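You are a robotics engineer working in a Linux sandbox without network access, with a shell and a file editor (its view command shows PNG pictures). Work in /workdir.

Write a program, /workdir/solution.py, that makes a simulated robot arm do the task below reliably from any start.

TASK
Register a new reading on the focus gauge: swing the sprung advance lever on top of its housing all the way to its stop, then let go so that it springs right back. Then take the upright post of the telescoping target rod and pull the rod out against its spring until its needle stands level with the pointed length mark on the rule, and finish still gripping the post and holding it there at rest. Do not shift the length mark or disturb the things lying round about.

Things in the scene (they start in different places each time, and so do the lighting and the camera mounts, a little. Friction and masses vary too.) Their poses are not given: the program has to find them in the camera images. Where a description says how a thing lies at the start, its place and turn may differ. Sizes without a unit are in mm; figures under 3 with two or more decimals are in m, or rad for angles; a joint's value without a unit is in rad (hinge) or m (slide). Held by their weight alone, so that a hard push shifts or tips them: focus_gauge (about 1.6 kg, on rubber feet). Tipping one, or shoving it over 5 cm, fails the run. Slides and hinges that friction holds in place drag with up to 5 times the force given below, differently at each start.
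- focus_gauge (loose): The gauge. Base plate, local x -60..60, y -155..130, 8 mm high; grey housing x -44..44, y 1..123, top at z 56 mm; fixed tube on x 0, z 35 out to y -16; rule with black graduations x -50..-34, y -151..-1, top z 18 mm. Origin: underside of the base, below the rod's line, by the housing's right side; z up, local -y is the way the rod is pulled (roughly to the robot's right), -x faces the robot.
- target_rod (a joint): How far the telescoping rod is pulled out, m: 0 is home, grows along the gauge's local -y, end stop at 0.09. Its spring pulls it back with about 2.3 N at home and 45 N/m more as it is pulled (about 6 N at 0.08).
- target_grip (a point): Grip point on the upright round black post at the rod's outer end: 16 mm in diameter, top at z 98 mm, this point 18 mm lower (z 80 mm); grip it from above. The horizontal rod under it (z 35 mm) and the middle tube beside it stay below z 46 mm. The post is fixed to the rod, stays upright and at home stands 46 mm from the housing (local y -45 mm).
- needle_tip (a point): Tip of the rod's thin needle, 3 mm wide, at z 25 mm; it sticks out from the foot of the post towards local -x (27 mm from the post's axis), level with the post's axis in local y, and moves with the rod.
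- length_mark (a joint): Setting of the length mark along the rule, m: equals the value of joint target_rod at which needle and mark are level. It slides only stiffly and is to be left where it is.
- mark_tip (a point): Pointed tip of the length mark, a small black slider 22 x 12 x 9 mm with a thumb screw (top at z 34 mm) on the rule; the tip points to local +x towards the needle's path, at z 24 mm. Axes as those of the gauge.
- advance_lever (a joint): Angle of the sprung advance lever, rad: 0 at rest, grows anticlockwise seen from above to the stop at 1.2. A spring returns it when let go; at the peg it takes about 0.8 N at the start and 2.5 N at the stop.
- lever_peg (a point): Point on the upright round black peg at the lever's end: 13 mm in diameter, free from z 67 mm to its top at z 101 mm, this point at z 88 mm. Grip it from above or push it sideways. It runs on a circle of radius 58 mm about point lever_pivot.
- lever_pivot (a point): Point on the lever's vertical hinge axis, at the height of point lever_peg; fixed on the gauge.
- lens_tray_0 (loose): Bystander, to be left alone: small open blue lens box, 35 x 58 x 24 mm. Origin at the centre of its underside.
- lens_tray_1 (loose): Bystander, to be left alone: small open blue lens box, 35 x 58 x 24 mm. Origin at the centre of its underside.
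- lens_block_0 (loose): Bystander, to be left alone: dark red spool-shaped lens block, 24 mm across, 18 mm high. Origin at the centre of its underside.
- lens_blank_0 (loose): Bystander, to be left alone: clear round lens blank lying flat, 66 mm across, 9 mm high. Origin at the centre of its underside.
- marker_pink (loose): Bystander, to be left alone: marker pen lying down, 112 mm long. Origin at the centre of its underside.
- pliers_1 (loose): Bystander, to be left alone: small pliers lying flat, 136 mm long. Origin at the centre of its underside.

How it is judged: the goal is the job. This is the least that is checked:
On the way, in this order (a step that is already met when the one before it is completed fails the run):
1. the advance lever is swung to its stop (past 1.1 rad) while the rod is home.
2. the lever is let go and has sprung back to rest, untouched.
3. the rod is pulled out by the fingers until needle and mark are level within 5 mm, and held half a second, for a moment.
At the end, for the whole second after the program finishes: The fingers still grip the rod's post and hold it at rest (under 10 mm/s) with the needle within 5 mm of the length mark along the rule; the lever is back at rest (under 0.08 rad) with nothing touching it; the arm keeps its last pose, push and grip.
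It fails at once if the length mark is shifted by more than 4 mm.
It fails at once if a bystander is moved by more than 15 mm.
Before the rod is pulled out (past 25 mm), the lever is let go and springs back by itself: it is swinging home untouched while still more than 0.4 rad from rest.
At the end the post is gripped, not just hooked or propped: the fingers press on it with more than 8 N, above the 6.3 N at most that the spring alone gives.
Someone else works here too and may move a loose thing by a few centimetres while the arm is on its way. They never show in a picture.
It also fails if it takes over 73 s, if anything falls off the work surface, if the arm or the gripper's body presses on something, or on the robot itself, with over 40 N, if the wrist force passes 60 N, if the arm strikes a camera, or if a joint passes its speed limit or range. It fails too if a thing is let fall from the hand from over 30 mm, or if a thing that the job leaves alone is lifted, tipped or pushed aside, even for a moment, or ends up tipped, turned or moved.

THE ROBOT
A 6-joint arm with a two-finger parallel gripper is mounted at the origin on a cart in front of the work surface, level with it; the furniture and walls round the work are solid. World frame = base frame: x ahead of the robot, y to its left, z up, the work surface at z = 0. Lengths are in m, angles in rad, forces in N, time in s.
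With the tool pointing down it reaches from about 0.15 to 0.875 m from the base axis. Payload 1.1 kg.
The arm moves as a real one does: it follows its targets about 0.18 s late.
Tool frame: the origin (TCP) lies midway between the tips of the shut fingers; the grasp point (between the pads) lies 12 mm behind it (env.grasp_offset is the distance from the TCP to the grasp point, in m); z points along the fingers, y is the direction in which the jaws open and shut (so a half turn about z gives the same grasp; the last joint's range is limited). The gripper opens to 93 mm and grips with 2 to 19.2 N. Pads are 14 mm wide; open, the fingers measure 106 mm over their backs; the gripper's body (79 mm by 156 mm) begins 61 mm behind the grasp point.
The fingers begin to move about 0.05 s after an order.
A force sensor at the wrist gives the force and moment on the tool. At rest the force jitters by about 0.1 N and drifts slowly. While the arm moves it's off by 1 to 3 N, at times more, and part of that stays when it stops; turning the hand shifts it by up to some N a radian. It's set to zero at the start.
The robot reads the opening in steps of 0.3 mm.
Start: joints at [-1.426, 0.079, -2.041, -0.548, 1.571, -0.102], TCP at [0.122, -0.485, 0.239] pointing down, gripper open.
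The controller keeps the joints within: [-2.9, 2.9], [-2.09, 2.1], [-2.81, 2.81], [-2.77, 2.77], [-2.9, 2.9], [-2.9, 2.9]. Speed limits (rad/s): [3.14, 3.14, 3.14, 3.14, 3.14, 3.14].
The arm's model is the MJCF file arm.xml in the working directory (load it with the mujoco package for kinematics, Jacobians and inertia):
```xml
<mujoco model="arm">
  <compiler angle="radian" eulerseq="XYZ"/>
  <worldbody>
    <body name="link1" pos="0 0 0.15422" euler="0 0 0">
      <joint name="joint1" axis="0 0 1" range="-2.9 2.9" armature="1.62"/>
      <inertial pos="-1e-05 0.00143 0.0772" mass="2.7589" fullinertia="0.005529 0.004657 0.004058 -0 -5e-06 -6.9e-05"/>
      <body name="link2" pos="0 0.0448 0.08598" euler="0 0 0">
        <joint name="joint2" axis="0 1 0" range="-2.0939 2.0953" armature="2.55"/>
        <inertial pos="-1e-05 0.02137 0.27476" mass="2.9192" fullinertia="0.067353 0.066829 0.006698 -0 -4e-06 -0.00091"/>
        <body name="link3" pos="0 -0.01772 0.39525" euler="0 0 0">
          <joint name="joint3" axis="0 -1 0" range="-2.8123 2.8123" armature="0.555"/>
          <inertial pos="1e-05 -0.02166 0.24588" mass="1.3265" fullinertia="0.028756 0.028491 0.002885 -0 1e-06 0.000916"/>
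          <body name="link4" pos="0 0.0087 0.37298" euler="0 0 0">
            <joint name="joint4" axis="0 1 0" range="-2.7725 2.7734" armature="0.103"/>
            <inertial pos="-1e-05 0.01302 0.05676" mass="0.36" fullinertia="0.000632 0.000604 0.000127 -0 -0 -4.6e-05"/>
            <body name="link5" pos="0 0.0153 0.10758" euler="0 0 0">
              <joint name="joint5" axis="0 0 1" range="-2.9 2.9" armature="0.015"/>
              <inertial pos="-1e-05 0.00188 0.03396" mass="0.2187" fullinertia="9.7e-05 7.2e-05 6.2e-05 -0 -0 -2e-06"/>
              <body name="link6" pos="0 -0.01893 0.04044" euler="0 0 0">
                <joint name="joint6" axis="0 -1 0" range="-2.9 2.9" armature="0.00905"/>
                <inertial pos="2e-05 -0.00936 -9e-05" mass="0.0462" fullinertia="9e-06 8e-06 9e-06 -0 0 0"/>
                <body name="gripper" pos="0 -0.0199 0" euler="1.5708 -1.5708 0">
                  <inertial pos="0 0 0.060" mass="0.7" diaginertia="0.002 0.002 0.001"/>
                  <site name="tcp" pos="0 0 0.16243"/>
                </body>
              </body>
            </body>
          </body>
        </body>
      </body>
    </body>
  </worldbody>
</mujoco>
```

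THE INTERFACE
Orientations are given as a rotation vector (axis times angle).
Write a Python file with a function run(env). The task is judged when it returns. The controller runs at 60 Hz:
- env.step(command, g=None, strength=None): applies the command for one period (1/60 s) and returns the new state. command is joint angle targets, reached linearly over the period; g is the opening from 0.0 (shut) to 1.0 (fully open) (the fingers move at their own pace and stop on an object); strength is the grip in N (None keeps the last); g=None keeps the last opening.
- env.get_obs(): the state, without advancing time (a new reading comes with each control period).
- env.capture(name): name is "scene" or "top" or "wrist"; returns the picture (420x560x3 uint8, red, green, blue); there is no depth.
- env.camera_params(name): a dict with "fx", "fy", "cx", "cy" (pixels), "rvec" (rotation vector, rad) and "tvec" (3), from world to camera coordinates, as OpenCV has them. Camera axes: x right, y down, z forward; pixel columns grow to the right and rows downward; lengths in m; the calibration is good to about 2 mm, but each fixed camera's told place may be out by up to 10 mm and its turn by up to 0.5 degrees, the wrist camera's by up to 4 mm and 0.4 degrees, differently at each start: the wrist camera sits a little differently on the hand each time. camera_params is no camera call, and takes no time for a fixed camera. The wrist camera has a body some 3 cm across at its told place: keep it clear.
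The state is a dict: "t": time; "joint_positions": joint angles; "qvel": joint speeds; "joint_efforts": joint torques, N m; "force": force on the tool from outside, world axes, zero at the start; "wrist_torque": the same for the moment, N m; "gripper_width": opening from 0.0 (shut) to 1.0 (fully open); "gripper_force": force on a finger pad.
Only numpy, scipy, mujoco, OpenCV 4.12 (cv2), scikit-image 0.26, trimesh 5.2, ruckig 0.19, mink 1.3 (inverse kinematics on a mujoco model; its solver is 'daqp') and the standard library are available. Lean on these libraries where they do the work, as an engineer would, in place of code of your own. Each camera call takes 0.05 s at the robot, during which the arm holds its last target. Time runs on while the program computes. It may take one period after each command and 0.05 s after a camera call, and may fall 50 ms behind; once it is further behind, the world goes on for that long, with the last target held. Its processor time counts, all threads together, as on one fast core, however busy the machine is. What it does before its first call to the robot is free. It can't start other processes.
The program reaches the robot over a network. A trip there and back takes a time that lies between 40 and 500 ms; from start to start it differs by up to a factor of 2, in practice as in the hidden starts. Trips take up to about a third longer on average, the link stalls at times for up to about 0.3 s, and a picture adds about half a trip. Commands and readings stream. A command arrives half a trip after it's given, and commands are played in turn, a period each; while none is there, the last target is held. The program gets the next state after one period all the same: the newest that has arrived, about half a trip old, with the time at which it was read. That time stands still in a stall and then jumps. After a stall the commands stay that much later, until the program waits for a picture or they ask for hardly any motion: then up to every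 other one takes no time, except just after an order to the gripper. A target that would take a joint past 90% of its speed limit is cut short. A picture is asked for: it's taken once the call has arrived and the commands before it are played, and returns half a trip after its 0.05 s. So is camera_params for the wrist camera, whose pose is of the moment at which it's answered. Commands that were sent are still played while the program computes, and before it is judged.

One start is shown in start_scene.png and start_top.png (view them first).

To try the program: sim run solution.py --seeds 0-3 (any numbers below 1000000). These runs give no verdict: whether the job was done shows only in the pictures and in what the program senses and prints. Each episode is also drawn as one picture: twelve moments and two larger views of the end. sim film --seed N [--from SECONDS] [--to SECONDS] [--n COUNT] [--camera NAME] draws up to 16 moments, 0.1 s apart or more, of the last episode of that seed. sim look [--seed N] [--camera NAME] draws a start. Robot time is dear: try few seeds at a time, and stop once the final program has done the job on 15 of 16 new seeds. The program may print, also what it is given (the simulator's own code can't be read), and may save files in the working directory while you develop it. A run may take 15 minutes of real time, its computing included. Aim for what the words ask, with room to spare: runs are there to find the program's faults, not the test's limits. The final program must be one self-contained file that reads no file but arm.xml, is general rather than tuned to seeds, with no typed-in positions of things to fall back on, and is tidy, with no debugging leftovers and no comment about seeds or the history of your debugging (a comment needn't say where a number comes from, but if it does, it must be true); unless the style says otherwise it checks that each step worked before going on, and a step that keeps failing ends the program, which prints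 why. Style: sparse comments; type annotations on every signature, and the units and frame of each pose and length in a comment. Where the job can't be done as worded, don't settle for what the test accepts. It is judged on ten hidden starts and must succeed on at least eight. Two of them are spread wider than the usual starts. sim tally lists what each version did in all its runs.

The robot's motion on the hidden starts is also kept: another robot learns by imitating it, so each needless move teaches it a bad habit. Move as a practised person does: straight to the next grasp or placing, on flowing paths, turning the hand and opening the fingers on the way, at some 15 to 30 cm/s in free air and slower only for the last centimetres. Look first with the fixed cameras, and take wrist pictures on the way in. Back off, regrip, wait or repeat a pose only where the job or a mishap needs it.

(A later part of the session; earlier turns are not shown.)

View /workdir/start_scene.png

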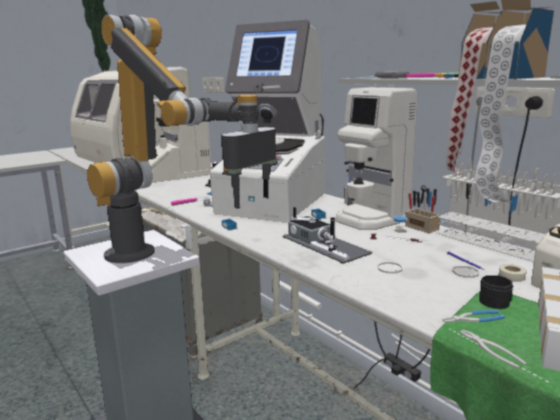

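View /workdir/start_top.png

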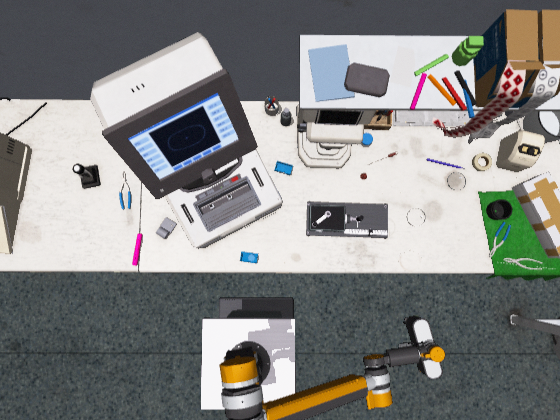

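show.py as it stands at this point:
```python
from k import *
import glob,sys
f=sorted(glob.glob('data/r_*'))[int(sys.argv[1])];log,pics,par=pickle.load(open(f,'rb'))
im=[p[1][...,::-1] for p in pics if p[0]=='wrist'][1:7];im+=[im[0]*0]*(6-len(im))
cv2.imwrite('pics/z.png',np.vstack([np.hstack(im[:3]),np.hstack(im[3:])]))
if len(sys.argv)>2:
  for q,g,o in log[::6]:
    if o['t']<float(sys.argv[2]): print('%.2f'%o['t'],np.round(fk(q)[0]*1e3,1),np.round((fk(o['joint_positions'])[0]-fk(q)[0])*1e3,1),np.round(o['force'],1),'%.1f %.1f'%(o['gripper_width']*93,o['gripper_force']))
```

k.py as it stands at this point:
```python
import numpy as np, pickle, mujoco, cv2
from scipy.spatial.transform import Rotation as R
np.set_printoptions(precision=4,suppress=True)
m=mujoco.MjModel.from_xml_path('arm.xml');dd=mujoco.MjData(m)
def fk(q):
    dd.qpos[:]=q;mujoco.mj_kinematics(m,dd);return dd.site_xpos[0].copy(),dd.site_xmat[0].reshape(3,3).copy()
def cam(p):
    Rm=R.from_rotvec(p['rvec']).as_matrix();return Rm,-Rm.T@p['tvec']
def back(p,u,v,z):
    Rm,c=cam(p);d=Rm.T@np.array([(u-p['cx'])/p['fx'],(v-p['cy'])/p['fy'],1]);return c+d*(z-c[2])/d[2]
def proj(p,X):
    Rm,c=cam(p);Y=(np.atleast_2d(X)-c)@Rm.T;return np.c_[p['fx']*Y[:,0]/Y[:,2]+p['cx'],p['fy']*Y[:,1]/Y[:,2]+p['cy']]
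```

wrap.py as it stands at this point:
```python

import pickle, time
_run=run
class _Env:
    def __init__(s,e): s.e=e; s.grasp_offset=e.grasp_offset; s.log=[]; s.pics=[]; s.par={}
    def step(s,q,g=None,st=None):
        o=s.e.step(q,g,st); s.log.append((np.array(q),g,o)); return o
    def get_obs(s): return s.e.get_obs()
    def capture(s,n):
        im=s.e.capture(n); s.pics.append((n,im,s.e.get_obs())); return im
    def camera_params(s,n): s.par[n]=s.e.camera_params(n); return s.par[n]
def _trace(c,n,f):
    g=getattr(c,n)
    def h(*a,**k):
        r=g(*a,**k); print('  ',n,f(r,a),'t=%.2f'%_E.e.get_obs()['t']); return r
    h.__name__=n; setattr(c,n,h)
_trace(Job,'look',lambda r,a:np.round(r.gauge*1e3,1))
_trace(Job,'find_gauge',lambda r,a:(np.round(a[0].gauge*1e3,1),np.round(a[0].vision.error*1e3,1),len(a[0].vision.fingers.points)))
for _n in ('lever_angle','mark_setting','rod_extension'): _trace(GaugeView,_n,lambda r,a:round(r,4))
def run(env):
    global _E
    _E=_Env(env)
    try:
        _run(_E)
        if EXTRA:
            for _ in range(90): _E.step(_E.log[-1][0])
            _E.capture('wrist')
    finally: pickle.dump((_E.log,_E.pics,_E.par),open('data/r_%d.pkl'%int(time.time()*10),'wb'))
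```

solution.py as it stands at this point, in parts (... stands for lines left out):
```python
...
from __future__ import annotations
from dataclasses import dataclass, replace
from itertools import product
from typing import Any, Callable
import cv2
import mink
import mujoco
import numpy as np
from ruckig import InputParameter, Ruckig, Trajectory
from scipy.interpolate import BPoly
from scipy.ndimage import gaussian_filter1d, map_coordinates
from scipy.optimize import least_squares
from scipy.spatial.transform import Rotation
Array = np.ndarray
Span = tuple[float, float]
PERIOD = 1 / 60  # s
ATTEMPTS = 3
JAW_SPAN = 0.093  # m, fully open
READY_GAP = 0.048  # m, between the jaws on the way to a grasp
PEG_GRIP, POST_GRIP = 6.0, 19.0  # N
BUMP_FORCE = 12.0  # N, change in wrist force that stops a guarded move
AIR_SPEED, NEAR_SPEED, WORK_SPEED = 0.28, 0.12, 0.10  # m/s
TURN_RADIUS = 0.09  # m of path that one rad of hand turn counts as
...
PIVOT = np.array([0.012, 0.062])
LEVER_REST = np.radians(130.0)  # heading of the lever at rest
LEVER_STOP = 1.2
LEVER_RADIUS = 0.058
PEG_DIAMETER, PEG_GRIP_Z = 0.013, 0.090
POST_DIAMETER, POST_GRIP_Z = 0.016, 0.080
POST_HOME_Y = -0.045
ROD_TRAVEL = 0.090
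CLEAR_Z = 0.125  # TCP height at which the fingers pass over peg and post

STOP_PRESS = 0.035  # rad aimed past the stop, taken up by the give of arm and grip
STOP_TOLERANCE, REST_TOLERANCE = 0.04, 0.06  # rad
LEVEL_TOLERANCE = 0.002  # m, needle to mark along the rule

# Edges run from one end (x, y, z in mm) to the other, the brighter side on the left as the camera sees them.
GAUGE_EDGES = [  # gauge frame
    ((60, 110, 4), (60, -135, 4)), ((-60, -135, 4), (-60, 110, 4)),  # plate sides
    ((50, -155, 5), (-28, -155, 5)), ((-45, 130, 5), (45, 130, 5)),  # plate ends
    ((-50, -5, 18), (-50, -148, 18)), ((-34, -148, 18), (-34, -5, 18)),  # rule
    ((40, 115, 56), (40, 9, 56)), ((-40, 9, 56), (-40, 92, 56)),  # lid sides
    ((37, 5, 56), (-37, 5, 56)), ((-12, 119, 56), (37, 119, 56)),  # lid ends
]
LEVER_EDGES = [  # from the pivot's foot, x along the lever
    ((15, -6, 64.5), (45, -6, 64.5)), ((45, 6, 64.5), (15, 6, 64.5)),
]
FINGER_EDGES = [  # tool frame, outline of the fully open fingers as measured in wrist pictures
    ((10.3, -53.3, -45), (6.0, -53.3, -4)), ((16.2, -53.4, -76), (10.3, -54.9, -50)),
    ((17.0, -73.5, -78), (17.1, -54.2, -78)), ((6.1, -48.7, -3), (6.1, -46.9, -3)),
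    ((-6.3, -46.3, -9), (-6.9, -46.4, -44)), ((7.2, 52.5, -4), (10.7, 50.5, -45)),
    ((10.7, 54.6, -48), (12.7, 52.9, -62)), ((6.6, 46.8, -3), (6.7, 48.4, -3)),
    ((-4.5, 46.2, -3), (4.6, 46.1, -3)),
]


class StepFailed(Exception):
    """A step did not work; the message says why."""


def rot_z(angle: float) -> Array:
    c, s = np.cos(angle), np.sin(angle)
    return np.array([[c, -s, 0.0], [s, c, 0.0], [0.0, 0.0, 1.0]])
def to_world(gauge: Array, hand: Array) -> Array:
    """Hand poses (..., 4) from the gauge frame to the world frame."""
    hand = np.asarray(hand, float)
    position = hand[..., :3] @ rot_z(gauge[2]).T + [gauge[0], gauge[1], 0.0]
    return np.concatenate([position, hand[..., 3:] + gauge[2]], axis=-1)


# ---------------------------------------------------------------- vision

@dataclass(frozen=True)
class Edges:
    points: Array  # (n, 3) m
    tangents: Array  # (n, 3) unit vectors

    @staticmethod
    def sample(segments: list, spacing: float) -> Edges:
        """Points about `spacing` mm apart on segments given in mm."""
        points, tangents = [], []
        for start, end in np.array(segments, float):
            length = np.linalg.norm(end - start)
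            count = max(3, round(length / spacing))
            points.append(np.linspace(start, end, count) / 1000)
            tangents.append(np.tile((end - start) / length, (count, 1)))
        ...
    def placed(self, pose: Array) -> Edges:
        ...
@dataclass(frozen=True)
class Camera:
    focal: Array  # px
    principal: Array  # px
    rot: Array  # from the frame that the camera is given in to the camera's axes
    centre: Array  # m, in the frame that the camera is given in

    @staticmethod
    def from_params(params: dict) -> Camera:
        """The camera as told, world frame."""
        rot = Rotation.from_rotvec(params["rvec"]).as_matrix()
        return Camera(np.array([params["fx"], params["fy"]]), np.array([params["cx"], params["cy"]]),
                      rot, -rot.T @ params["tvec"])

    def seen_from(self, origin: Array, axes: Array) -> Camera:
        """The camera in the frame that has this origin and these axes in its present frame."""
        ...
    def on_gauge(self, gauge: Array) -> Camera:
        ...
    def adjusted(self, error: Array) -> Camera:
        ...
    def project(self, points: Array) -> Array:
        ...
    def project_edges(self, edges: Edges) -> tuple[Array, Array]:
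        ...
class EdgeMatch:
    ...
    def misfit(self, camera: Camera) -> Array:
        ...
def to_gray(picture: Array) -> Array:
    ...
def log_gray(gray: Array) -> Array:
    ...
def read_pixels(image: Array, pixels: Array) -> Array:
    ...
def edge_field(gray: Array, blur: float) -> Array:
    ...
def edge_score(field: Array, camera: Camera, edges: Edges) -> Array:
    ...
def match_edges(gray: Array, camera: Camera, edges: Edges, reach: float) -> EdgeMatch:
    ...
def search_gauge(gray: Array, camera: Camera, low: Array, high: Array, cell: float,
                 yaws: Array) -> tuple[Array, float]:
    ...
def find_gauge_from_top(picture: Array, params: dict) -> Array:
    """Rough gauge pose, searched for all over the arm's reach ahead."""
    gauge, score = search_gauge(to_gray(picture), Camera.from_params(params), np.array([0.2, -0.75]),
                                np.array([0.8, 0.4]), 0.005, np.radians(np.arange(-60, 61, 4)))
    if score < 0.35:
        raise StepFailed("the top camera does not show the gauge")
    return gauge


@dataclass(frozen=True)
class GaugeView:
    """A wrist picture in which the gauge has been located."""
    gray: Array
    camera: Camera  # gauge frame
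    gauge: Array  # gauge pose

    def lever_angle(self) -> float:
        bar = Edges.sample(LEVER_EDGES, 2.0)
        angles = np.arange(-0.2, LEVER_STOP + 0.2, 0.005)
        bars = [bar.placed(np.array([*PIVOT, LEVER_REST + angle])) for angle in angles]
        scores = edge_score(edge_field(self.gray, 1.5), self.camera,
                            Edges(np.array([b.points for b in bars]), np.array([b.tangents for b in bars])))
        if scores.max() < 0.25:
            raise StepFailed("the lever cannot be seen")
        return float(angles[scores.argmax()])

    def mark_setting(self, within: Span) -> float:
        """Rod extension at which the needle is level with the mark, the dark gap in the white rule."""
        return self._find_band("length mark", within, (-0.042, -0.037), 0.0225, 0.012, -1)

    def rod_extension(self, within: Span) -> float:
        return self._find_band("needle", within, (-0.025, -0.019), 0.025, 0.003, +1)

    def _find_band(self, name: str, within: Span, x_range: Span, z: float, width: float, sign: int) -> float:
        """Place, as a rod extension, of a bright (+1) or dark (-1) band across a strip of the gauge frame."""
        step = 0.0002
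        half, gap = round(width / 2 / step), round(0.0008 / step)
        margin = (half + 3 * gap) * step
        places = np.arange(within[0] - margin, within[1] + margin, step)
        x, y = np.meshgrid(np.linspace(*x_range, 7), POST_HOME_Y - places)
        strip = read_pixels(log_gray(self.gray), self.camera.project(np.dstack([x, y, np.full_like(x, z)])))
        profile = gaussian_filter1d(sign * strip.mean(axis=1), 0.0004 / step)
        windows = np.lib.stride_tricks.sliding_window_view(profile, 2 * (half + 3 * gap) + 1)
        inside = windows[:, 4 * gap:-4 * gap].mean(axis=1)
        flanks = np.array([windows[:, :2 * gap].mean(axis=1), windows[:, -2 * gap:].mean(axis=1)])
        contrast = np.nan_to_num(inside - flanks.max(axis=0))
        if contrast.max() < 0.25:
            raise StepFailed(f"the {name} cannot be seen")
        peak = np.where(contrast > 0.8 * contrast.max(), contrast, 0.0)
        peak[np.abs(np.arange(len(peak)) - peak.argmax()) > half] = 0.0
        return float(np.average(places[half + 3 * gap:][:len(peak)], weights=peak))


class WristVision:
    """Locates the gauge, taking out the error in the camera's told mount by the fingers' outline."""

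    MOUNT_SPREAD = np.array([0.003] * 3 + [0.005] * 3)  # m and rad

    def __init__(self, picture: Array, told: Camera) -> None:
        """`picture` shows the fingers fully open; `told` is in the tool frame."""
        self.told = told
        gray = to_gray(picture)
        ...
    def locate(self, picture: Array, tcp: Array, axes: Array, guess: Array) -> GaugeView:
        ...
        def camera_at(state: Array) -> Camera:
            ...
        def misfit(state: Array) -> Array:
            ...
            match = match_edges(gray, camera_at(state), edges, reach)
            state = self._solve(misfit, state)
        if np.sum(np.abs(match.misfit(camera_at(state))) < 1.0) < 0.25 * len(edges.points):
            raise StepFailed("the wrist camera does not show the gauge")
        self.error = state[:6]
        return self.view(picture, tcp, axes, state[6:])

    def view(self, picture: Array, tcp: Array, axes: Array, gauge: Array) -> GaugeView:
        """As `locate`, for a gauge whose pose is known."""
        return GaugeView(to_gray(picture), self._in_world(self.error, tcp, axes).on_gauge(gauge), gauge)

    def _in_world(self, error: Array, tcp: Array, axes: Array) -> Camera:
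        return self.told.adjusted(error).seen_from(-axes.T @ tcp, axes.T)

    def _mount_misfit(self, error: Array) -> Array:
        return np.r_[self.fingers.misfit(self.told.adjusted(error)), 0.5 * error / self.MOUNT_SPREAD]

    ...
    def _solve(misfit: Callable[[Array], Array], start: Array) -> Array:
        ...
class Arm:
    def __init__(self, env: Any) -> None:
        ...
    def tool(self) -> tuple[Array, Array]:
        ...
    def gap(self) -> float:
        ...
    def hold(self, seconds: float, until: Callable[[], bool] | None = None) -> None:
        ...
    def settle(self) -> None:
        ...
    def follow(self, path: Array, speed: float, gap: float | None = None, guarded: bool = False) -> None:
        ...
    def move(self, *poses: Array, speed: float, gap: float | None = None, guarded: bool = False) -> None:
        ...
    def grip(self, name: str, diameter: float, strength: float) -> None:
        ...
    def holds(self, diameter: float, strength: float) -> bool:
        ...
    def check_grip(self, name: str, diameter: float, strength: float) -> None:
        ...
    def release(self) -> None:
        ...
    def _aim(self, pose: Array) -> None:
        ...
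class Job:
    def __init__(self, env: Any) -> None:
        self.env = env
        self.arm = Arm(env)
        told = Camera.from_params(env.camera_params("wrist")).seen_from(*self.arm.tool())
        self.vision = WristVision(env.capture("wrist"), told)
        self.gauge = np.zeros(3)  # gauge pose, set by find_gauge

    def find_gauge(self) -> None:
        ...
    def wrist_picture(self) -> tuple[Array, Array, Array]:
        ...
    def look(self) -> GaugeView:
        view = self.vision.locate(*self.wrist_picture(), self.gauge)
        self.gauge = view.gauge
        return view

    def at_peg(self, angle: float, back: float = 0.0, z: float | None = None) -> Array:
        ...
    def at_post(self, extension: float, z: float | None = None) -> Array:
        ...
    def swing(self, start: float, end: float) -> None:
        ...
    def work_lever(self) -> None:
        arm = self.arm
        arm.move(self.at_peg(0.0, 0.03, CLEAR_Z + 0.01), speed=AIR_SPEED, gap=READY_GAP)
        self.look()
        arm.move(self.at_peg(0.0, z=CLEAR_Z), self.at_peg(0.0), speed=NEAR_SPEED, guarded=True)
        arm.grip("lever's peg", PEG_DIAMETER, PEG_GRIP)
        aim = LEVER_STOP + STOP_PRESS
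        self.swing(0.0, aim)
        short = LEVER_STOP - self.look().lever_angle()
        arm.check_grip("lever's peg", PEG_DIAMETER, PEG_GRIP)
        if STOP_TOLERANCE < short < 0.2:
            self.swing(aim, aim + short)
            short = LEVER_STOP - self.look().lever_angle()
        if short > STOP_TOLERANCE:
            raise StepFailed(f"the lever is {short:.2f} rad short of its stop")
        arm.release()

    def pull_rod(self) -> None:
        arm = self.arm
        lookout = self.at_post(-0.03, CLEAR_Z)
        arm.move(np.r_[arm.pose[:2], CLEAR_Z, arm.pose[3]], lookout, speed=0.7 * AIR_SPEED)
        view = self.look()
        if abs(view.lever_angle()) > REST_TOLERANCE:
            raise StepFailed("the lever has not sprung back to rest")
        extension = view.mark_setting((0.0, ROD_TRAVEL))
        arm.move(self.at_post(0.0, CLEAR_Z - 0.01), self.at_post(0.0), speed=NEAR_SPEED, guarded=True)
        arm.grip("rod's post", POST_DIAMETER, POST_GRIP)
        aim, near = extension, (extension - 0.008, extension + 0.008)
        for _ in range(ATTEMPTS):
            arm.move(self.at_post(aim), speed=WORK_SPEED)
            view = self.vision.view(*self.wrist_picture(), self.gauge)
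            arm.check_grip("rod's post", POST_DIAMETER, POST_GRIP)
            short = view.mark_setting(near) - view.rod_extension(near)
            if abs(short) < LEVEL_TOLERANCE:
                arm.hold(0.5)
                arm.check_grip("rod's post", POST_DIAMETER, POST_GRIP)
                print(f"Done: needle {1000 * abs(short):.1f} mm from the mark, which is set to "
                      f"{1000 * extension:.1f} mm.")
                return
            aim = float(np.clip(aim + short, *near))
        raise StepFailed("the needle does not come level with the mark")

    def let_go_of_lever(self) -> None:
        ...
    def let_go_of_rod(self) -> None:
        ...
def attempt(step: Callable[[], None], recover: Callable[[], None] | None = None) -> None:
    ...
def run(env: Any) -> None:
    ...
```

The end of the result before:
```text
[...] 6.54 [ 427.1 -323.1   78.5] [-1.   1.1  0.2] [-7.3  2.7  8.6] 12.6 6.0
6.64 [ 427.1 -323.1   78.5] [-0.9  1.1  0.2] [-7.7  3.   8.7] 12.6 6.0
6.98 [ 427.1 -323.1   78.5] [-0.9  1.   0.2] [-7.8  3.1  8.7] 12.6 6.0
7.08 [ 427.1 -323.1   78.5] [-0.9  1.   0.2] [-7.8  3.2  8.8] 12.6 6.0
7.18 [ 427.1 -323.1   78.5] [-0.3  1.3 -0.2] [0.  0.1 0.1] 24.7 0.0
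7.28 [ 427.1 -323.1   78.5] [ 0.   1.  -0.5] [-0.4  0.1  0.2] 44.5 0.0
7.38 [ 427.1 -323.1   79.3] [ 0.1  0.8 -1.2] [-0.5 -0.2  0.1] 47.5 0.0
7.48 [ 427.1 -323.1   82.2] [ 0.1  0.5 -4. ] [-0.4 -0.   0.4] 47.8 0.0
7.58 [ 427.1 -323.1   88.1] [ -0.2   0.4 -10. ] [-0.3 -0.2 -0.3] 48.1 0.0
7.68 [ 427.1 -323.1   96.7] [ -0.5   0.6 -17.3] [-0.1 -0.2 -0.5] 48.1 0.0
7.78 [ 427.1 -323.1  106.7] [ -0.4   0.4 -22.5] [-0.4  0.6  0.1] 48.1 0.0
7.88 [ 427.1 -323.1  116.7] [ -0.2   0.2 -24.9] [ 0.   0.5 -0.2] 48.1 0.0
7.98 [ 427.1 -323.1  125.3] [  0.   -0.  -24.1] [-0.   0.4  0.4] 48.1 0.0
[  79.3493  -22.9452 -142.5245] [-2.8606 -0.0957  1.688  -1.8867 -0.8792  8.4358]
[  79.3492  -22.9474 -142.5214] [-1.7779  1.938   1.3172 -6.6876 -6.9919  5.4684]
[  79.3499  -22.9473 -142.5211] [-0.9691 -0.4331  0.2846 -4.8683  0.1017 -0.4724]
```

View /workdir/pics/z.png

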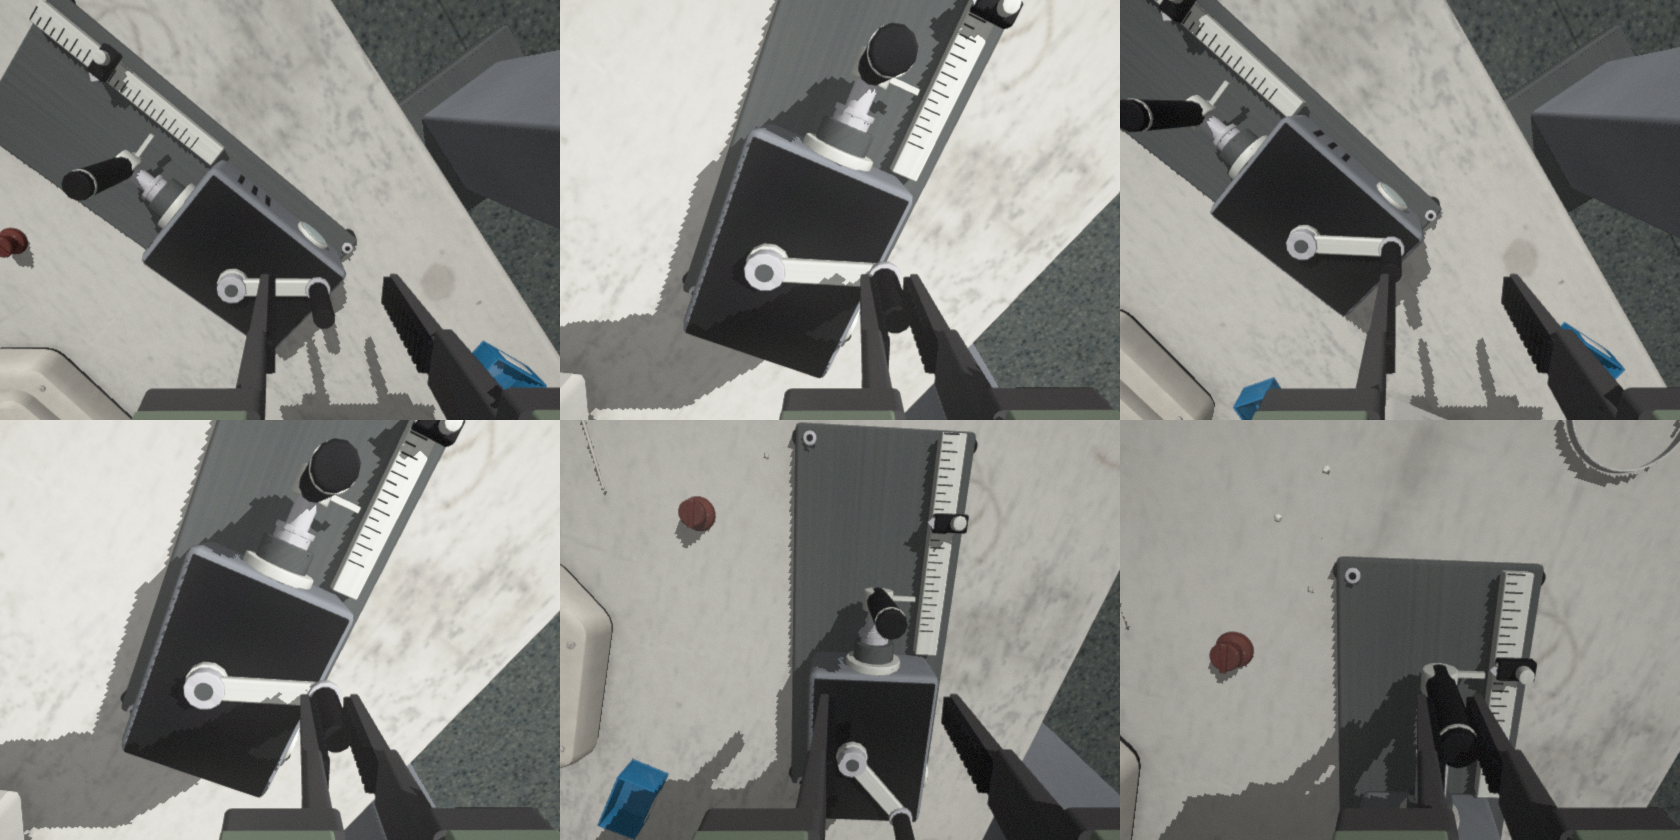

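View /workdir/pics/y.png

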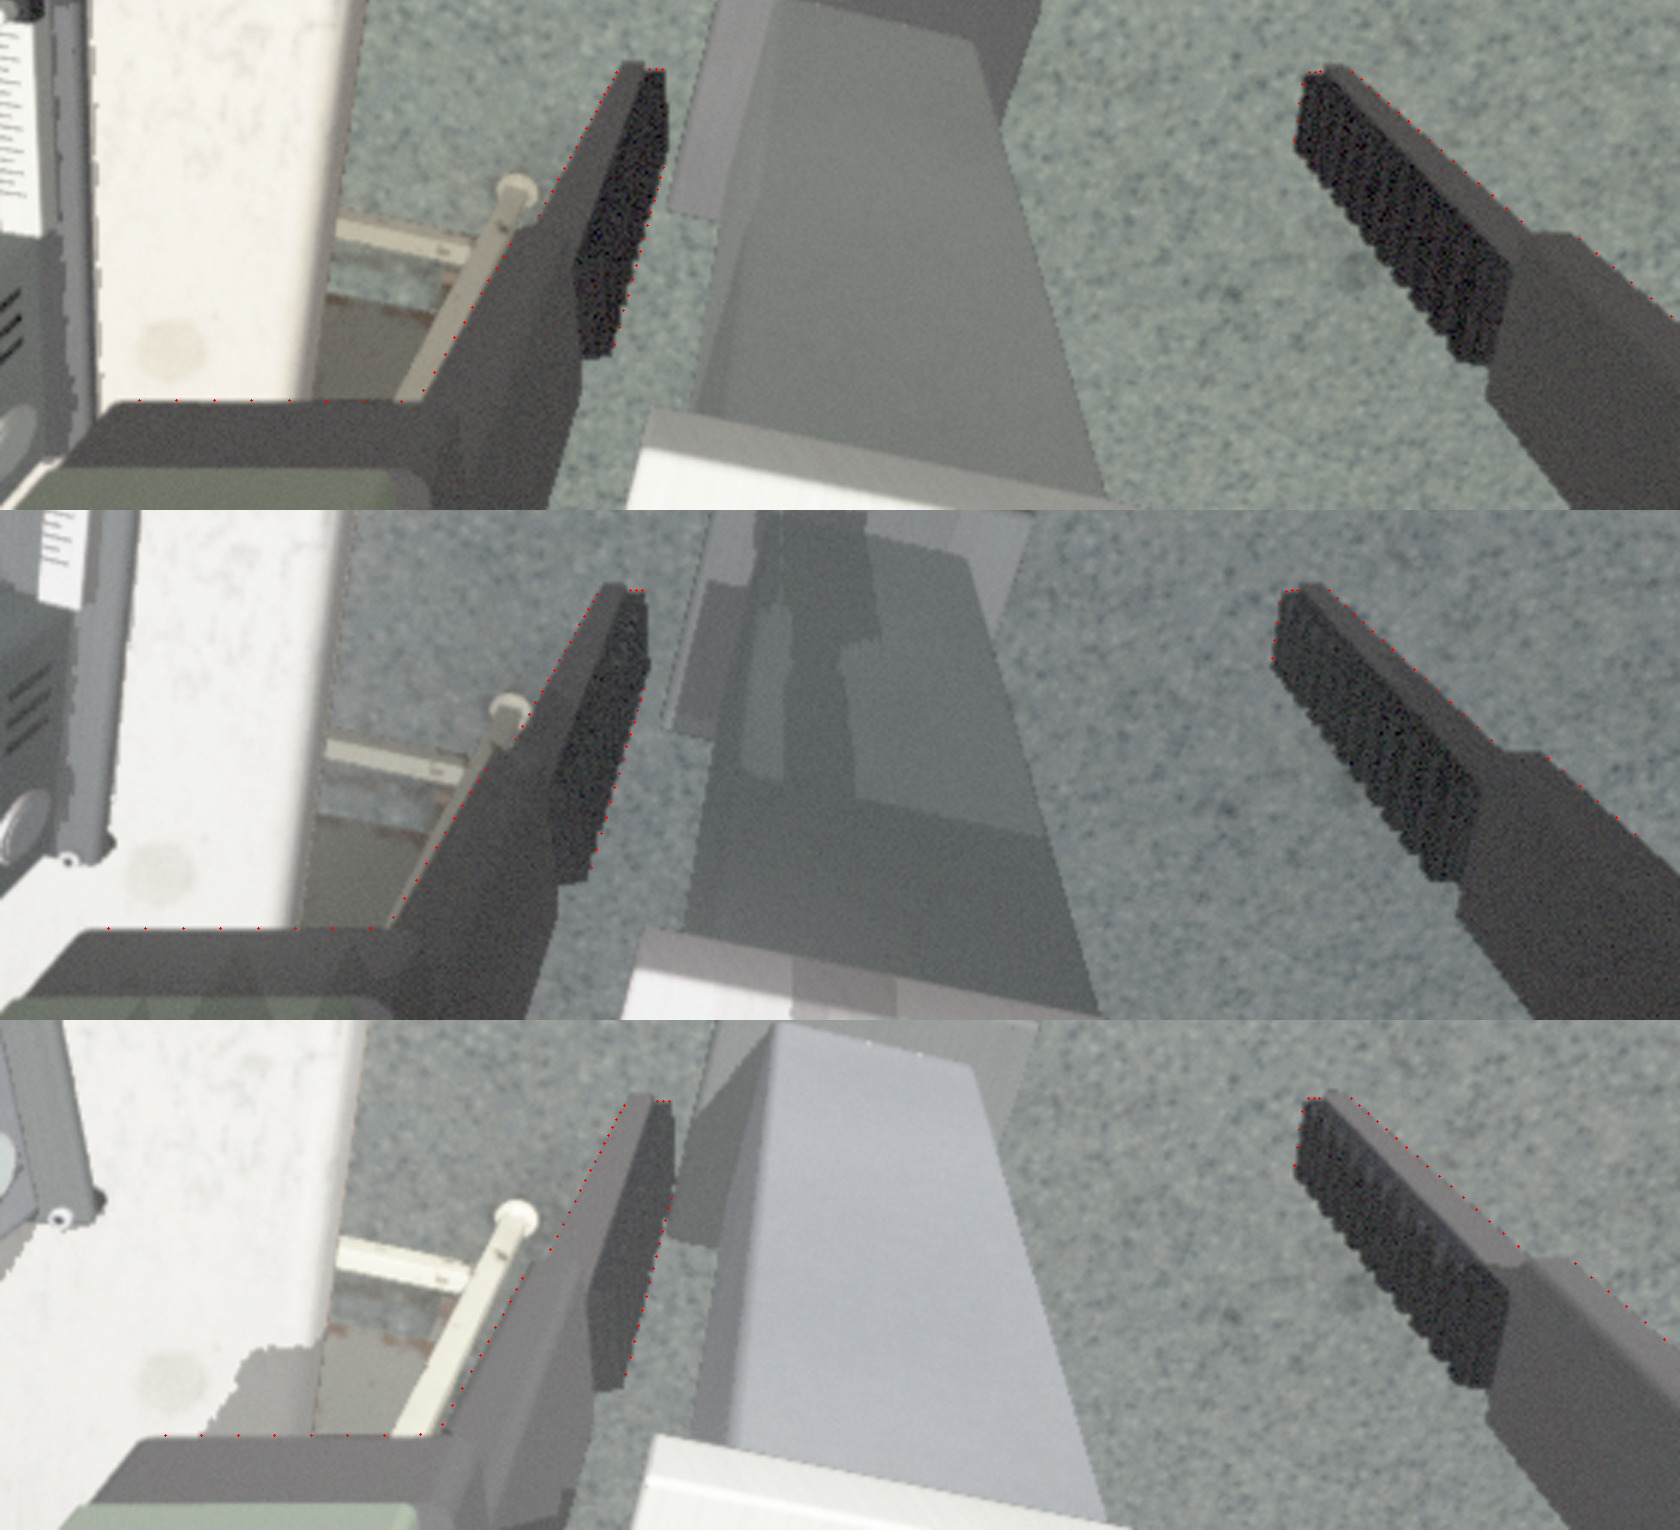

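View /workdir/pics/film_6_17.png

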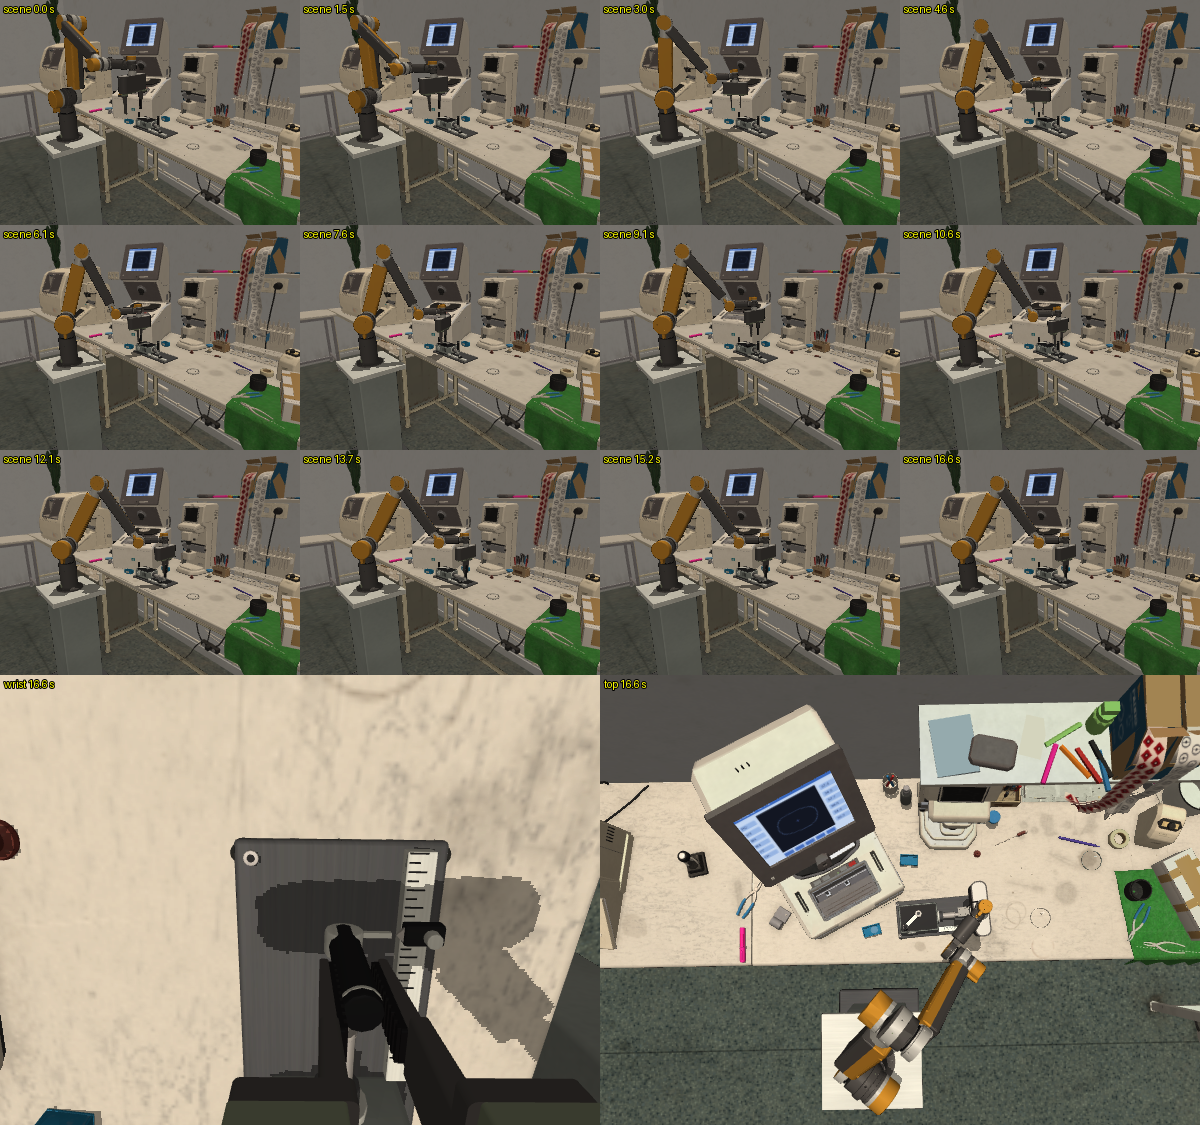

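```bash
cd /workdir; cat >> fing.py <<'E'
print('====')
def atx(uv,x): r=ray(uv);return C+r*(x-C[0])/r[0]
def aty(uv,y): r=ray(uv);return C+r*(y-C[1])/r[1]
mean=np.mean([d0['wrist'][0],D['w'][0][0],D['w'][1][0]],0)
for k,(a,b),f in [('Lpadfront',(z(808,325),z(873,105)),lambda u:atx(u,6.4)),('Rpadfront',(z(1785,100),z(2005,333)),lambda u:atx(u,6.4)),('Rin',E['Rin'],lambda u:atx(u,-6.6)),
  ('Lend',(z(907,98),z(910,175)),lambda u:atz(u,-3)),('Lrear',(z(842,475),z(816,475)),lambda u:atz(u,-45)),('Rrear',(z(2013,362),z(1998,440)),lambda u:atz(u,-46))]:
    a1,b1,s=snap(mean,a,b,2);print(k,round(s,2),tuple(np.round(f(a1),1).tolist()),tuple(np.round(f(b1),1).tolist()))
E
python fing.py | sed -n '/====/,$p'; python show.py -2 20 | tail -42 | head -24
```

```text
====
10.61 [ 436.1 -341.3   68.5] [ 0.6 -0.4  1.2] [-0.1  0.1  0.6] 48.1 0.0
10.71 [ 436.1 -341.3   68.5] [ 0.4 -0.3  0.8] [ 0.2 -0.1  0.3] 36.1 0.0
10.81 [ 436.1 -341.3   68.5] [-0.3 -0.5  0.4] [-4.1  2.3  7.1] 15.3 19.0
10.91 [ 436.1 -341.7   68.5] [-0.3 -0.3  0.5] [-4.5  2.5  6.5] 15.3 19.0
11.01 [ 436.  -343.4   68.5] [-0.3  1.5  0.4] [-4.5  2.5  6.6] 15.3 19.0
11.11 [ 435.9 -347.4   68.5] [-0.2  5.5  0.5] [-4.3  2.5  6.5] 15.3 19.0
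11.21 [ 435.8 -354.    68.5] [-0.1 11.7  0.5] [-2.6  2.8  5.6] 15.3 19.0
11.31 [ 435.6 -362.6   68.5] [ 0.1 17.9  0.5] [-2.7  2.7  5.9] 15.3 19.0
11.41 [ 435.4 -372.2   68.5] [ 0.2 22.8  0.5] [-2.9  3.   5.4] 15.3 19.0
11.51 [ 435.2 -381.5   68.5] [ 0.2 25.3  0.5] [-3.2  3.   6.9] 15.3 19.0
11.61 [ 435.  -389.4   68.5] [ 0.2 24.7  0.4] [-3.2  4.   6.9] 15.3 19.0
11.71 [ 434.9 -394.9   68.5] [ 0.1 21.1  0.4] [-4.   4.   6.8] 15.3 19.0
11.81 [ 434.8 -397.9   68.5] [-0.  15.6  0.4] [-3.8  3.9  7. ] 15.3 19.0
11.91 [ 434.8 -398.8   68.5] [-0.2  9.7  0.4] [-4.4  4.4  7.4] 15.3 19.0
12.01 [ 434.8 -398.9   68.5] [-0.3  5.   0.4] [-4.2  4.5  7.5] 15.3 19.0
12.11 [ 434.8 -398.9   68.5] [-0.4  2.4  0.4] [-4.3  4.6  7.6] 15.3 19.0
12.42 [ 434.8 -398.9   68.5] [-0.4  0.8  0.4] [-4.1  4.8  7.5] 15.3 19.0
12.52 [ 434.8 -399.4   68.5] [-0.4  1.3  0.4] [-4.1  4.9  7.5] 15.3 19.0
12.62 [ 434.8 -400.4   68.5] [-0.4  2.3  0.4] [-4.2  5.   7.7] 15.3 19.0
12.72 [ 434.7 -401.    68.5] [-0.4  2.7  0.4] [-4.   4.9  7.5] 15.3 19.0
12.82 [ 434.7 -401.    68.5] [-0.4  2.   0.4] [-3.9  5.2  7.3] 15.3 19.0
12.92 [ 434.7 -401.    68.5] [-0.4  1.3  0.4] [-4.2  4.8  7.5] 15.3 19.0
13.22 [ 434.7 -401.    68.5] [-0.4  0.8  0.4] [-3.9  5.   7.9] 15.3 19.0
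13.32 [ 434.7 -401.    68.5] [-0.4  0.8  0.4] [-4.1  5.   7.5] 15.3 19.0
Traceback (most recent call last):
  File "/workdir/fing.py", line 33, in <module>
    for k,(a,b),f in [('Lpadfront',(z(808,325),z(873,105)),lambda u:atx(u,6.4)),('Rpadfront',(z(1785,100),z(2005,333)),lambda u:atx(u,6.4)),('Rin',E['Rin'],lambda u:atx(u,-6.6)),
                                    ~^^^^^^^^^
TypeError: 'float' object is not callable
```

```bash
cd /workdir; sed -i "s/^print('====')/print('===='); z=lambda u,v:((u+.5)\/4-.5,(v+.5)\/4-.5+260)/" fing.py; python fing.py | sed -n '/====/,$p'
```

```text
====
Lpadfront 0.15 (6.4, -49.2, -44.3) (6.4, -49.2, -7.9)
Rpadfront 0.18 (6.4, 49.3, -6.4) (6.4, 49.2, -45.3)
Rin 0.67 (-6.6, 46.7, -44.4) (-6.6, 46.7, -5.9)
Lend 0.09 (4.6, -46.4, -3.0) (-5.1, -46.3, -3.0)
Lrear 0.06 (-8.0, -46.9, -45.0) (-8.2, -49.1, -45.0)
Rrear 0.18 (3.9, 50.1, -46.0) (-3.9, 50.1, -46.0)
```

```bash
cd /workdir; python - <<'E'
s=open('solution.py').read()
def rep(a,b):
    global s
    assert s.count(a)==1,a
    s=s.replace(a,b)
i=s.index("FINGER_EDGES = [");j=s.index("class StepFailed")
s=s[:i]+'''FINGER_EDGES = [  # tool frame, the fully open fingers as measured in wrist pictures
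    ((6.4, -49.2, -44), (6.4, -49.2, -8)), ((6.4, 49.2, -6), (6.4, 49.2, -45)),  # pad fronts
    ((-6.3, -46.3, -9), (-6.9, -46.4, -44)), ((-6.6, 46.7, -44), (-6.6, 46.7, -6)),  # pad rears
    ((6.1, -48.7, -3), (6.1, -46.9, -3)), ((6.6, 46.8, -3), (6.7, 48.4, -3)),  # pad tips
    ((4.6, -46.4, -3), (-5.1, -46.3, -3)), ((-4.5, 46.2, -3), (4.6, 46.1, -3)),
    ((-8.0, -46.9, -45), (-8.2, -49.1, -45)),  # pad heel
    ((10.3, -53.3, -45), (6.0, -53.3, -4)), ((7.2, 52.5, -4), (10.7, 50.5, -45)),  # finger backs
    ((16.2, -53.4, -76), (10.3, -54.9, -50)), ((10.7, 54.6, -48), (12.7, 52.9, -62)),
    ((17.0, -73.5, -78), (17.1, -54.2, -78)),  # carriage
]


'''+s[j:]
rep("((60, 110, 4), (60, -135, 4)), ((-60, -135, 4), (-60, 110, 4))","((60, 110, 5), (60, -135, 5)), ((-60, -135, 5), (-60, 110, 5))")
rep("""((-34, -148, 18), (-34, -5, 18)),  # rule
""","""((-34, -148, 18), (-34, -5, 18)),  # rule sides
    ((-36, -1, 18), (-48, -1, 18)),  # rule end
""")
i=s.index("    MOUNT_SPREAD");j=s.index("    def view(self")
s=s[:i]+'''    MOUNT_LIMIT = np.array([0.005] * 3 + [0.009] * 3)  # m and rad

    def __init__(self, pictures: list[Array], told: Camera) -> None:
        """`pictures` show the fully open fingers against different backgrounds; `told` is in the tool frame."""
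        self.told = told
        gray = np.mean([to_gray(picture) for picture in pictures], axis=0)
        outline = Edges.sample(FINGER_EDGES, 2.5)
        span = np.linspace(-0.0045, 0.0045, 13)
        shifts = np.array(list(product(span, span, span[::3])))
        scores = edge_score(edge_field(gray, 1.5), told, Edges(outline.points - shifts[:, None], outline.tangents))
        self.error = np.r_[shifts[scores.argmax()], np.zeros(3)]
        for reach in (3.0, 2.0):
            self.fingers = match_edges(gray, told.adjusted(self.error), outline, reach)
            self.error = self._solve(self._mount_misfit, self.error)

    def locate(self, picture: Array, tcp: Array, axes: Array, guess: Array) -> GaugeView:
        """Fit the gauge near pose `guess`, in a picture taken with the tool at `tcp` and `axes` (world)."""
        gray = to_gray(picture)
        rough, _ = search_gauge(gray, self._in_world(self.error, tcp, axes), guess[:2] - 0.08, guess[:2] + 0.08,
                                0.002, guess[2] + np.radians(np.arange(-21, 21.1, 1.5)))
        fits = [self._fit(gray, tcp, axes, start) for start in (rough, guess)]
        state, share = max(fits, key=lambda fit: fit[1])
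        if share < 0.25:
            raise StepFailed("the wrist camera does not show the gauge")
        self.error = state[:6]
        return self.view(picture, tcp, axes, state[6:])

'''+s[j:]
rep('''    def _in_world(self''','''    def _fit(self, gray: Array, tcp: Array, axes: Array, gauge: Array) -> tuple[Array, float]:
        """Mount error and gauge pose in one vector, and the share of the gauge's edge points that then fit."""
        def camera_at(state: Array) -> Camera:
            return self._in_world(state[:6], tcp, axes).on_gauge(state[6:])

        def misfit(state: Array) -> Array:
            return np.r_[self._mount_misfit(state[:6]), match.misfit(camera_at(state))]

        edges = Edges.sample(GAUGE_EDGES, 4.0)
        fitted = np.r_[self.error, gauge]
        for reach in (6.0, 3.0, 2.0):
            match = match_edges(gray, camera_at(fitted), edges, reach)
            fitted = self._solve(misfit, fitted)
        return fitted, np.sum(np.abs(match.misfit(camera_at(fitted))) < 1.0) / len(edges.points)

    def _in_world(self''')
rep("0.5 * error / self.MOUNT_SPREAD","error / self.MOUNT_LIMIT")
rep('''    @staticmethod
    def _solve(misfit: Callable[[Array], Array], start: Array) -> Array:
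        return least_squares(misfit, start, loss="cauchy", f_scale=0.7, x_scale=1e-3, ftol=1e-3, max_nfev=15).x
''','''    def _solve(self, misfit: Callable[[Array], Array], start: Array) -> Array:
        limit = np.r_[self.MOUNT_LIMIT, np.full(len(start) - 6, np.inf)]
        return least_squares(misfit, start, bounds=(-limit, limit), loss="cauchy", f_scale=0.7, x_scale=1e-3,
                             ftol=1e-3, max_nfev=15).x
''')
rep('''        told = Camera.from_params(env.camera_params("wrist")).seen_from(*self.arm.tool())
        self.vision = WristVision(env.capture("wrist"), told)
''','''        self.told = Camera.from_params(env.camera_params("wrist")).seen_from(*self.arm.tool())
        self.start_picture = env.capture("wrist")
        self.vision: WristVision | None = None
''')
rep('''        view = self.vision.locate(*self.wrist_picture(), self.gauge)
''','''        """Locate the gauge afresh. The first look needs the fingers still fully open."""
        picture, tcp, axes = self.wrist_picture()
        if self.vision is None:
            self.vision = WristVision([self.start_picture, picture], self.told)
        view = self.vision.locate(picture, tcp, axes, self.gauge)
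''')
rep("CLEAR_Z + 0.01), speed=AIR_SPEED, gap=READY_GAP)","CLEAR_Z + 0.01), speed=AIR_SPEED)")
rep("self.at_peg(0.0), speed=NEAR_SPEED, guarded=True)","self.at_peg(0.0), speed=NEAR_SPEED, gap=READY_GAP, guarded=True)")
rep("aim, near = extension, (","aim, near = extension + PULL_GIVE, (")
rep("STOP_TOLERANCE, REST","PULL_GIVE = 0.002  # m by which the post stays behind the hand's target under the spring's pull\nSTOP_TOLERANCE, REST")
open('solution.py','w').write(s)
w=open('wrap.py').read()
w=w.replace("(np.round(a[0].gauge*1e3,1),np.round(a[0].vision.error*1e3,1),len(a[0].vision.fingers.points))","np.round(a[0].gauge*1e3,1)").replace("lambda r,a:np.round(r.gauge*1e3,1)","lambda r,a:(np.round(r.gauge*1e3,1).tolist(),np.round(a[0].vision.error*1e3,1).tolist(),len(a[0].vision.fingers.points))")
open('wrap.py','w').write(w)
E
cat > off2.py <<'E'
from k import *
import glob,sys, solution as S
_f=S.WristVision._fit
def f(s,*a):
    r=_f(s,*a);print('   %.2f'%r[1],np.round(r[0][6:]*1e3,1),end='');return r
S.WristVision._fit=f
for fn in sorted(glob.glob('data/r_*'))[int(sys.argv[1]):]:
    log,pics,par=pickle.load(open(fn,'rb'));W=[p for p in pics if p[0]=='wrist']
    told=S.Camera.from_params(par['wrist']).seen_from(*fk(W[0][2]['joint_positions']))
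    V=S.WristVision([w[1] for w in W if w[2]['gripper_width']>.95],told);print(fn,V.error*1e3,len(V.fingers.points))
    g=S.find_gauge_from_top([p for p in pics if p[0]=='top'][0][1],par['top'])
    for n,im,o in W[1:]:
        if o['gripper_force']>15: break
        v=V.locate(im,*fk(o['joint_positions']),g);g=v.gauge;print('  ',np.round(V.error*1e3,1),round(v.lever_angle(),3))
E
python off2.py 0
```

```text
data/r_17992166175.pkl [ 1.6402 -1.9877  0.3813 -1.9706 -3.5411 -1.9137] 133
   0.73 [ 500.3 -345.8  -40.9]   0.74 [ 500.2 -345.8  -40.9]   [ 1.4 -2.6  0.7 -1.9 -6.9  1.2] 0.02
   0.61 [ 499.8 -345.9  -40.2]   0.61 [ 499.8 -345.9  -40.2]   [ 1.5 -2.4  0.6 -2.3 -5.6  0.1] 1.22
   0.81 [ 500.  -346.2  -42.2]   0.80 [ 500.  -346.2  -42.2]   [ 1.4 -2.1  0.4 -3.4 -3.7 -1. ] 0.01
data/r_17992167361.pkl [-2.761  -0.0079  1.7202 -0.8541 -0.5528  8.1496] 132
   0.62 [ 453.4 -218.    69.6]   0.16 [ 442.6 -208.4   62.4]   [-2.8 -0.2  1.9 -0.7 -1.4  9. ] 0.01
   0.63 [ 453.1 -218.2   72.5]   0.63 [ 453.1 -218.2   72.5]   [-2.9 -0.1  1.8 -1.5 -0.9  9. ] 1.215
   0.79 [ 453.3 -218.5   70.5]   0.79 [ 453.3 -218.5   70.5]   [-2.9  0.3  1.8 -2.1  1.8  8.5] 0.005
data/r_17992167379.pkl [-1.5648  1.971   1.7246 -4.5602 -7.4132  4.7114] 126
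   0.69 [ 437.2 -295.8  -24.5]   0.69 [ 437.2 -295.8  -24.6]   [-1.9  1.9  1.8 -7.1 -7.5  6.3] 0.01
   0.64 [ 436.7 -295.8  -22.5]   0.64 [ 436.7 -295.8  -22.5]   [-1.8  2.1  1.7 -6.5 -6.2  5. ] 1.21
   0.81 [ 436.8 -296.2  -24.6]   0.82 [ 436.8 -296.2  -24.4]   [-1.9  2.5  1.5 -8.  -4.1  4. ] 0.005
data/r_17992167449.pkl [-1.0924 -0.5623  0.4461 -4.9305 -0.6944 -0.1982] 124
   0.76 [ 477.5 -353.7  213.7]   0.62 [ 479.2 -360.1  214.7]   [-1.8 -1.5  0.9 -7.9 -5.8  4.3] 0.025
   0.60 [ 475.9 -352.2  222.7]   0.61 [ 475.9 -352.2  222.8]   [-1.3 -1.3  0.9 -4.4 -4.5  4.1] 1.225
   0.60 [ 476.4 -351.2  222.9]   0.60 [ 476.4 -351.2  222.9]   [-1.4 -1.9  1.1 -3.8 -8.   5.9] 0.03
   0.61 [ 475.2 -351.5  226.2]   0.62 [ 475.3 -351.5  226.2]   [-1.3 -1.3  0.9 -4.2 -4.1  4. ] 1.225
   0.80 [ 475.5 -352.   222.2]   0.80 [ 475.5 -352.   222.2]   [-1.3 -0.7  0.6 -6.1 -1.3  1. ] 0.02
```

```bash
cd /workdir; sed -i 's/\[0.009\] \* 3/[0.011] * 3/' solution.py; (cat solution.py; echo EXTRA=1; cat wrap.py) > dev.py; sim run dev.py --seeds 20,23,24,25,26
```

```text
seed 20: ran (15.75 s, 0.33 s of it while the program computed)
  peaks (forces smoothed over 0.04 s; joint_speed as a share of its limit): {'wrist_N': 12.32, 'joint_speed': 0.41}
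  printed:
       find_gauge [ 475.  -365.   209.4] t=0.50
       look ([477.5, -353.6, 213.9], [-1.7, -1.6, 0.9, -7.3, -6.3, 4.7], 125) t=3.11
       look ([477.2, -353.5, 215.6], [-1.2, -1.5, 0.9, -3.8, -5.3, 4.5], 125) t=7.10
       lever_angle 1.225 t=7.10
       look ([477.5, -354.0, 212.1], [-1.3, -1.0, 0.6, -6.1, -2.4, 2.0], 125) t=9.07
       lever_angle 0.02 t=9.07
       mark_setting 0.0504 t=9.07
       mark_setting 0.0506 t=12.22
       rod_extension 0.0521 t=12.22
    Done: needle 1.5 mm from the mark, which is set to 50.4 mm.
seed 23: ran (16.16 s, 0.4 s of it while the program computed)
  peaks (forces smoothed over 0.04 s; joint_speed as a share of its limit): {'wrist_N': 15.71, 'joint_speed': 0.47}
  printed:
       find_gauge [ 435. -360.    0.] t=0.53
       look ([434.3, -355.5, 9.3], [-0.1, -1.3, 2.6, -3.6, -1.4, 8.8], 132) t=3.16
       look ([433.9, -355.7, 10.3], [-0.0, -1.2, 2.6, -3.6, -0.6, 8.4], 132) t=7.06
       lever_angle 1.215 t=7.06
       look ([434.0, -356.2, 8.5], [-0.2, -0.8, 2.5, -5.4, 1.6, 7.3], 132) t=9.33
       lever_angle 0.005 t=9.33
       mark_setting 0.061 t=9.33
       mark_setting 0.0611 t=12.61
       rod_extension 0.061 t=12.61
    Done: needle 0.1 mm from the mark, which is set to 61.0 mm.
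seed 24: ran (16.12 s, 0.42 s of it while the program computed)
  peaks (forces smoothed over 0.04 s; joint_speed as a share of its limit): {'wrist_N': 15.05, 'joint_speed': 0.39}
  printed:
       find_gauge [ 545.  -275.   209.4] t=0.53
       look ([554.0, -287.4, 210.8], [-3.1, 0.7, -1.4, 4.7, -10.6, 8.0], 133) t=3.47
       look ([553.0, -288.5, 208.9], [-3.2, 1.6, -1.9, 1.2, -6.0, 3.3], 133) t=7.42
       lever_angle 1.21 t=7.42
       look ([553.1, -289.0, 206.4], [-3.2, 2.1, -2.0, 0.5, -3.1, 1.9], 133) t=9.39
       lever_angle 0.0 t=9.39
       mark_setting 0.0577 t=9.39
       mark_setting 0.0572 t=12.59
       rod_extension 0.0585 t=12.59
    Done: needle 1.3 mm from the mark, which is set to 57.7 mm.
seed 25: ran (15.33 s, 0.38 s of it while the program computed)
  peaks (forces smoothed over 0.04 s; joint_speed as a share of its limit): {'wrist_N': 14.58, 'joint_speed': 0.39}
  printed:
       find_gauge [ 515.  -300.   139.6] t=0.40
       look ([523.8, -298.7, 136.7], [1.7, 1.0, 0.3, 3.0, -6.8, 2.8], 133) t=3.18
       look ([523.4, -299.1, 137.1], [1.6, 1.1, 0.2, 2.0, -6.1, 1.6], 133) t=7.08
       lever_angle 1.215 t=7.08
       look ([523.6, -299.5, 134.5], [1.6, 1.5, 0.0, 0.8, -4.0, 0.2], 133) t=8.97
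       lever_angle 0.005 t=8.97
       mark_setting 0.0346 t=8.97
       mark_setting 0.0344 t=11.86
       rod_extension 0.0352 t=11.86
    Done: needle 0.8 mm from the mark, which is set to 34.6 mm.
seed 26: ran (15.27 s, 0.27 s of it while the program computed)
  peaks (forces smoothed over 0.04 s; joint_speed as a share of its limit): {'wrist_N': 11.99, 'joint_speed': 0.43}
  printed:
       find_gauge [ 420.  -390.   279.3] t=0.41
       look ([431.9, -396.7, 309.1], [1.9, -1.1, 0.5, -5.6, -8.3, 9.5], 133) t=2.68
       look ([431.7, -396.9, 309.3], [2.2, -0.9, 0.5, -3.5, -6.8, 8.4], 133) t=6.51
       lever_angle 1.22 t=6.56
       look ([432.1, -397.4, 306.0], [2.1, -0.5, 0.2, -5.6, -4.9, 6.4], 133) t=8.50
       lever_angle 0.015 t=8.50
       mark_setting 0.0678 t=8.50
       mark_setting 0.0674 t=11.77
       rod_extension 0.0684 t=11.77
    Done: needle 1.0 mm from the mark, which is set to 67.8 mm.
seed 20 drawn, picture: /workdir/pics/film_11_20.png
seed 23 drawn, picture: /workdir/pics/film_11_23.png
seed 24 drawn, picture: /workdir/pics/film_11_24.png
seed 25 drawn, picture: /workdir/pics/film_11_25.png
seed 26 drawn, picture: /workdir/pics/film_11_26.png
5 run
```

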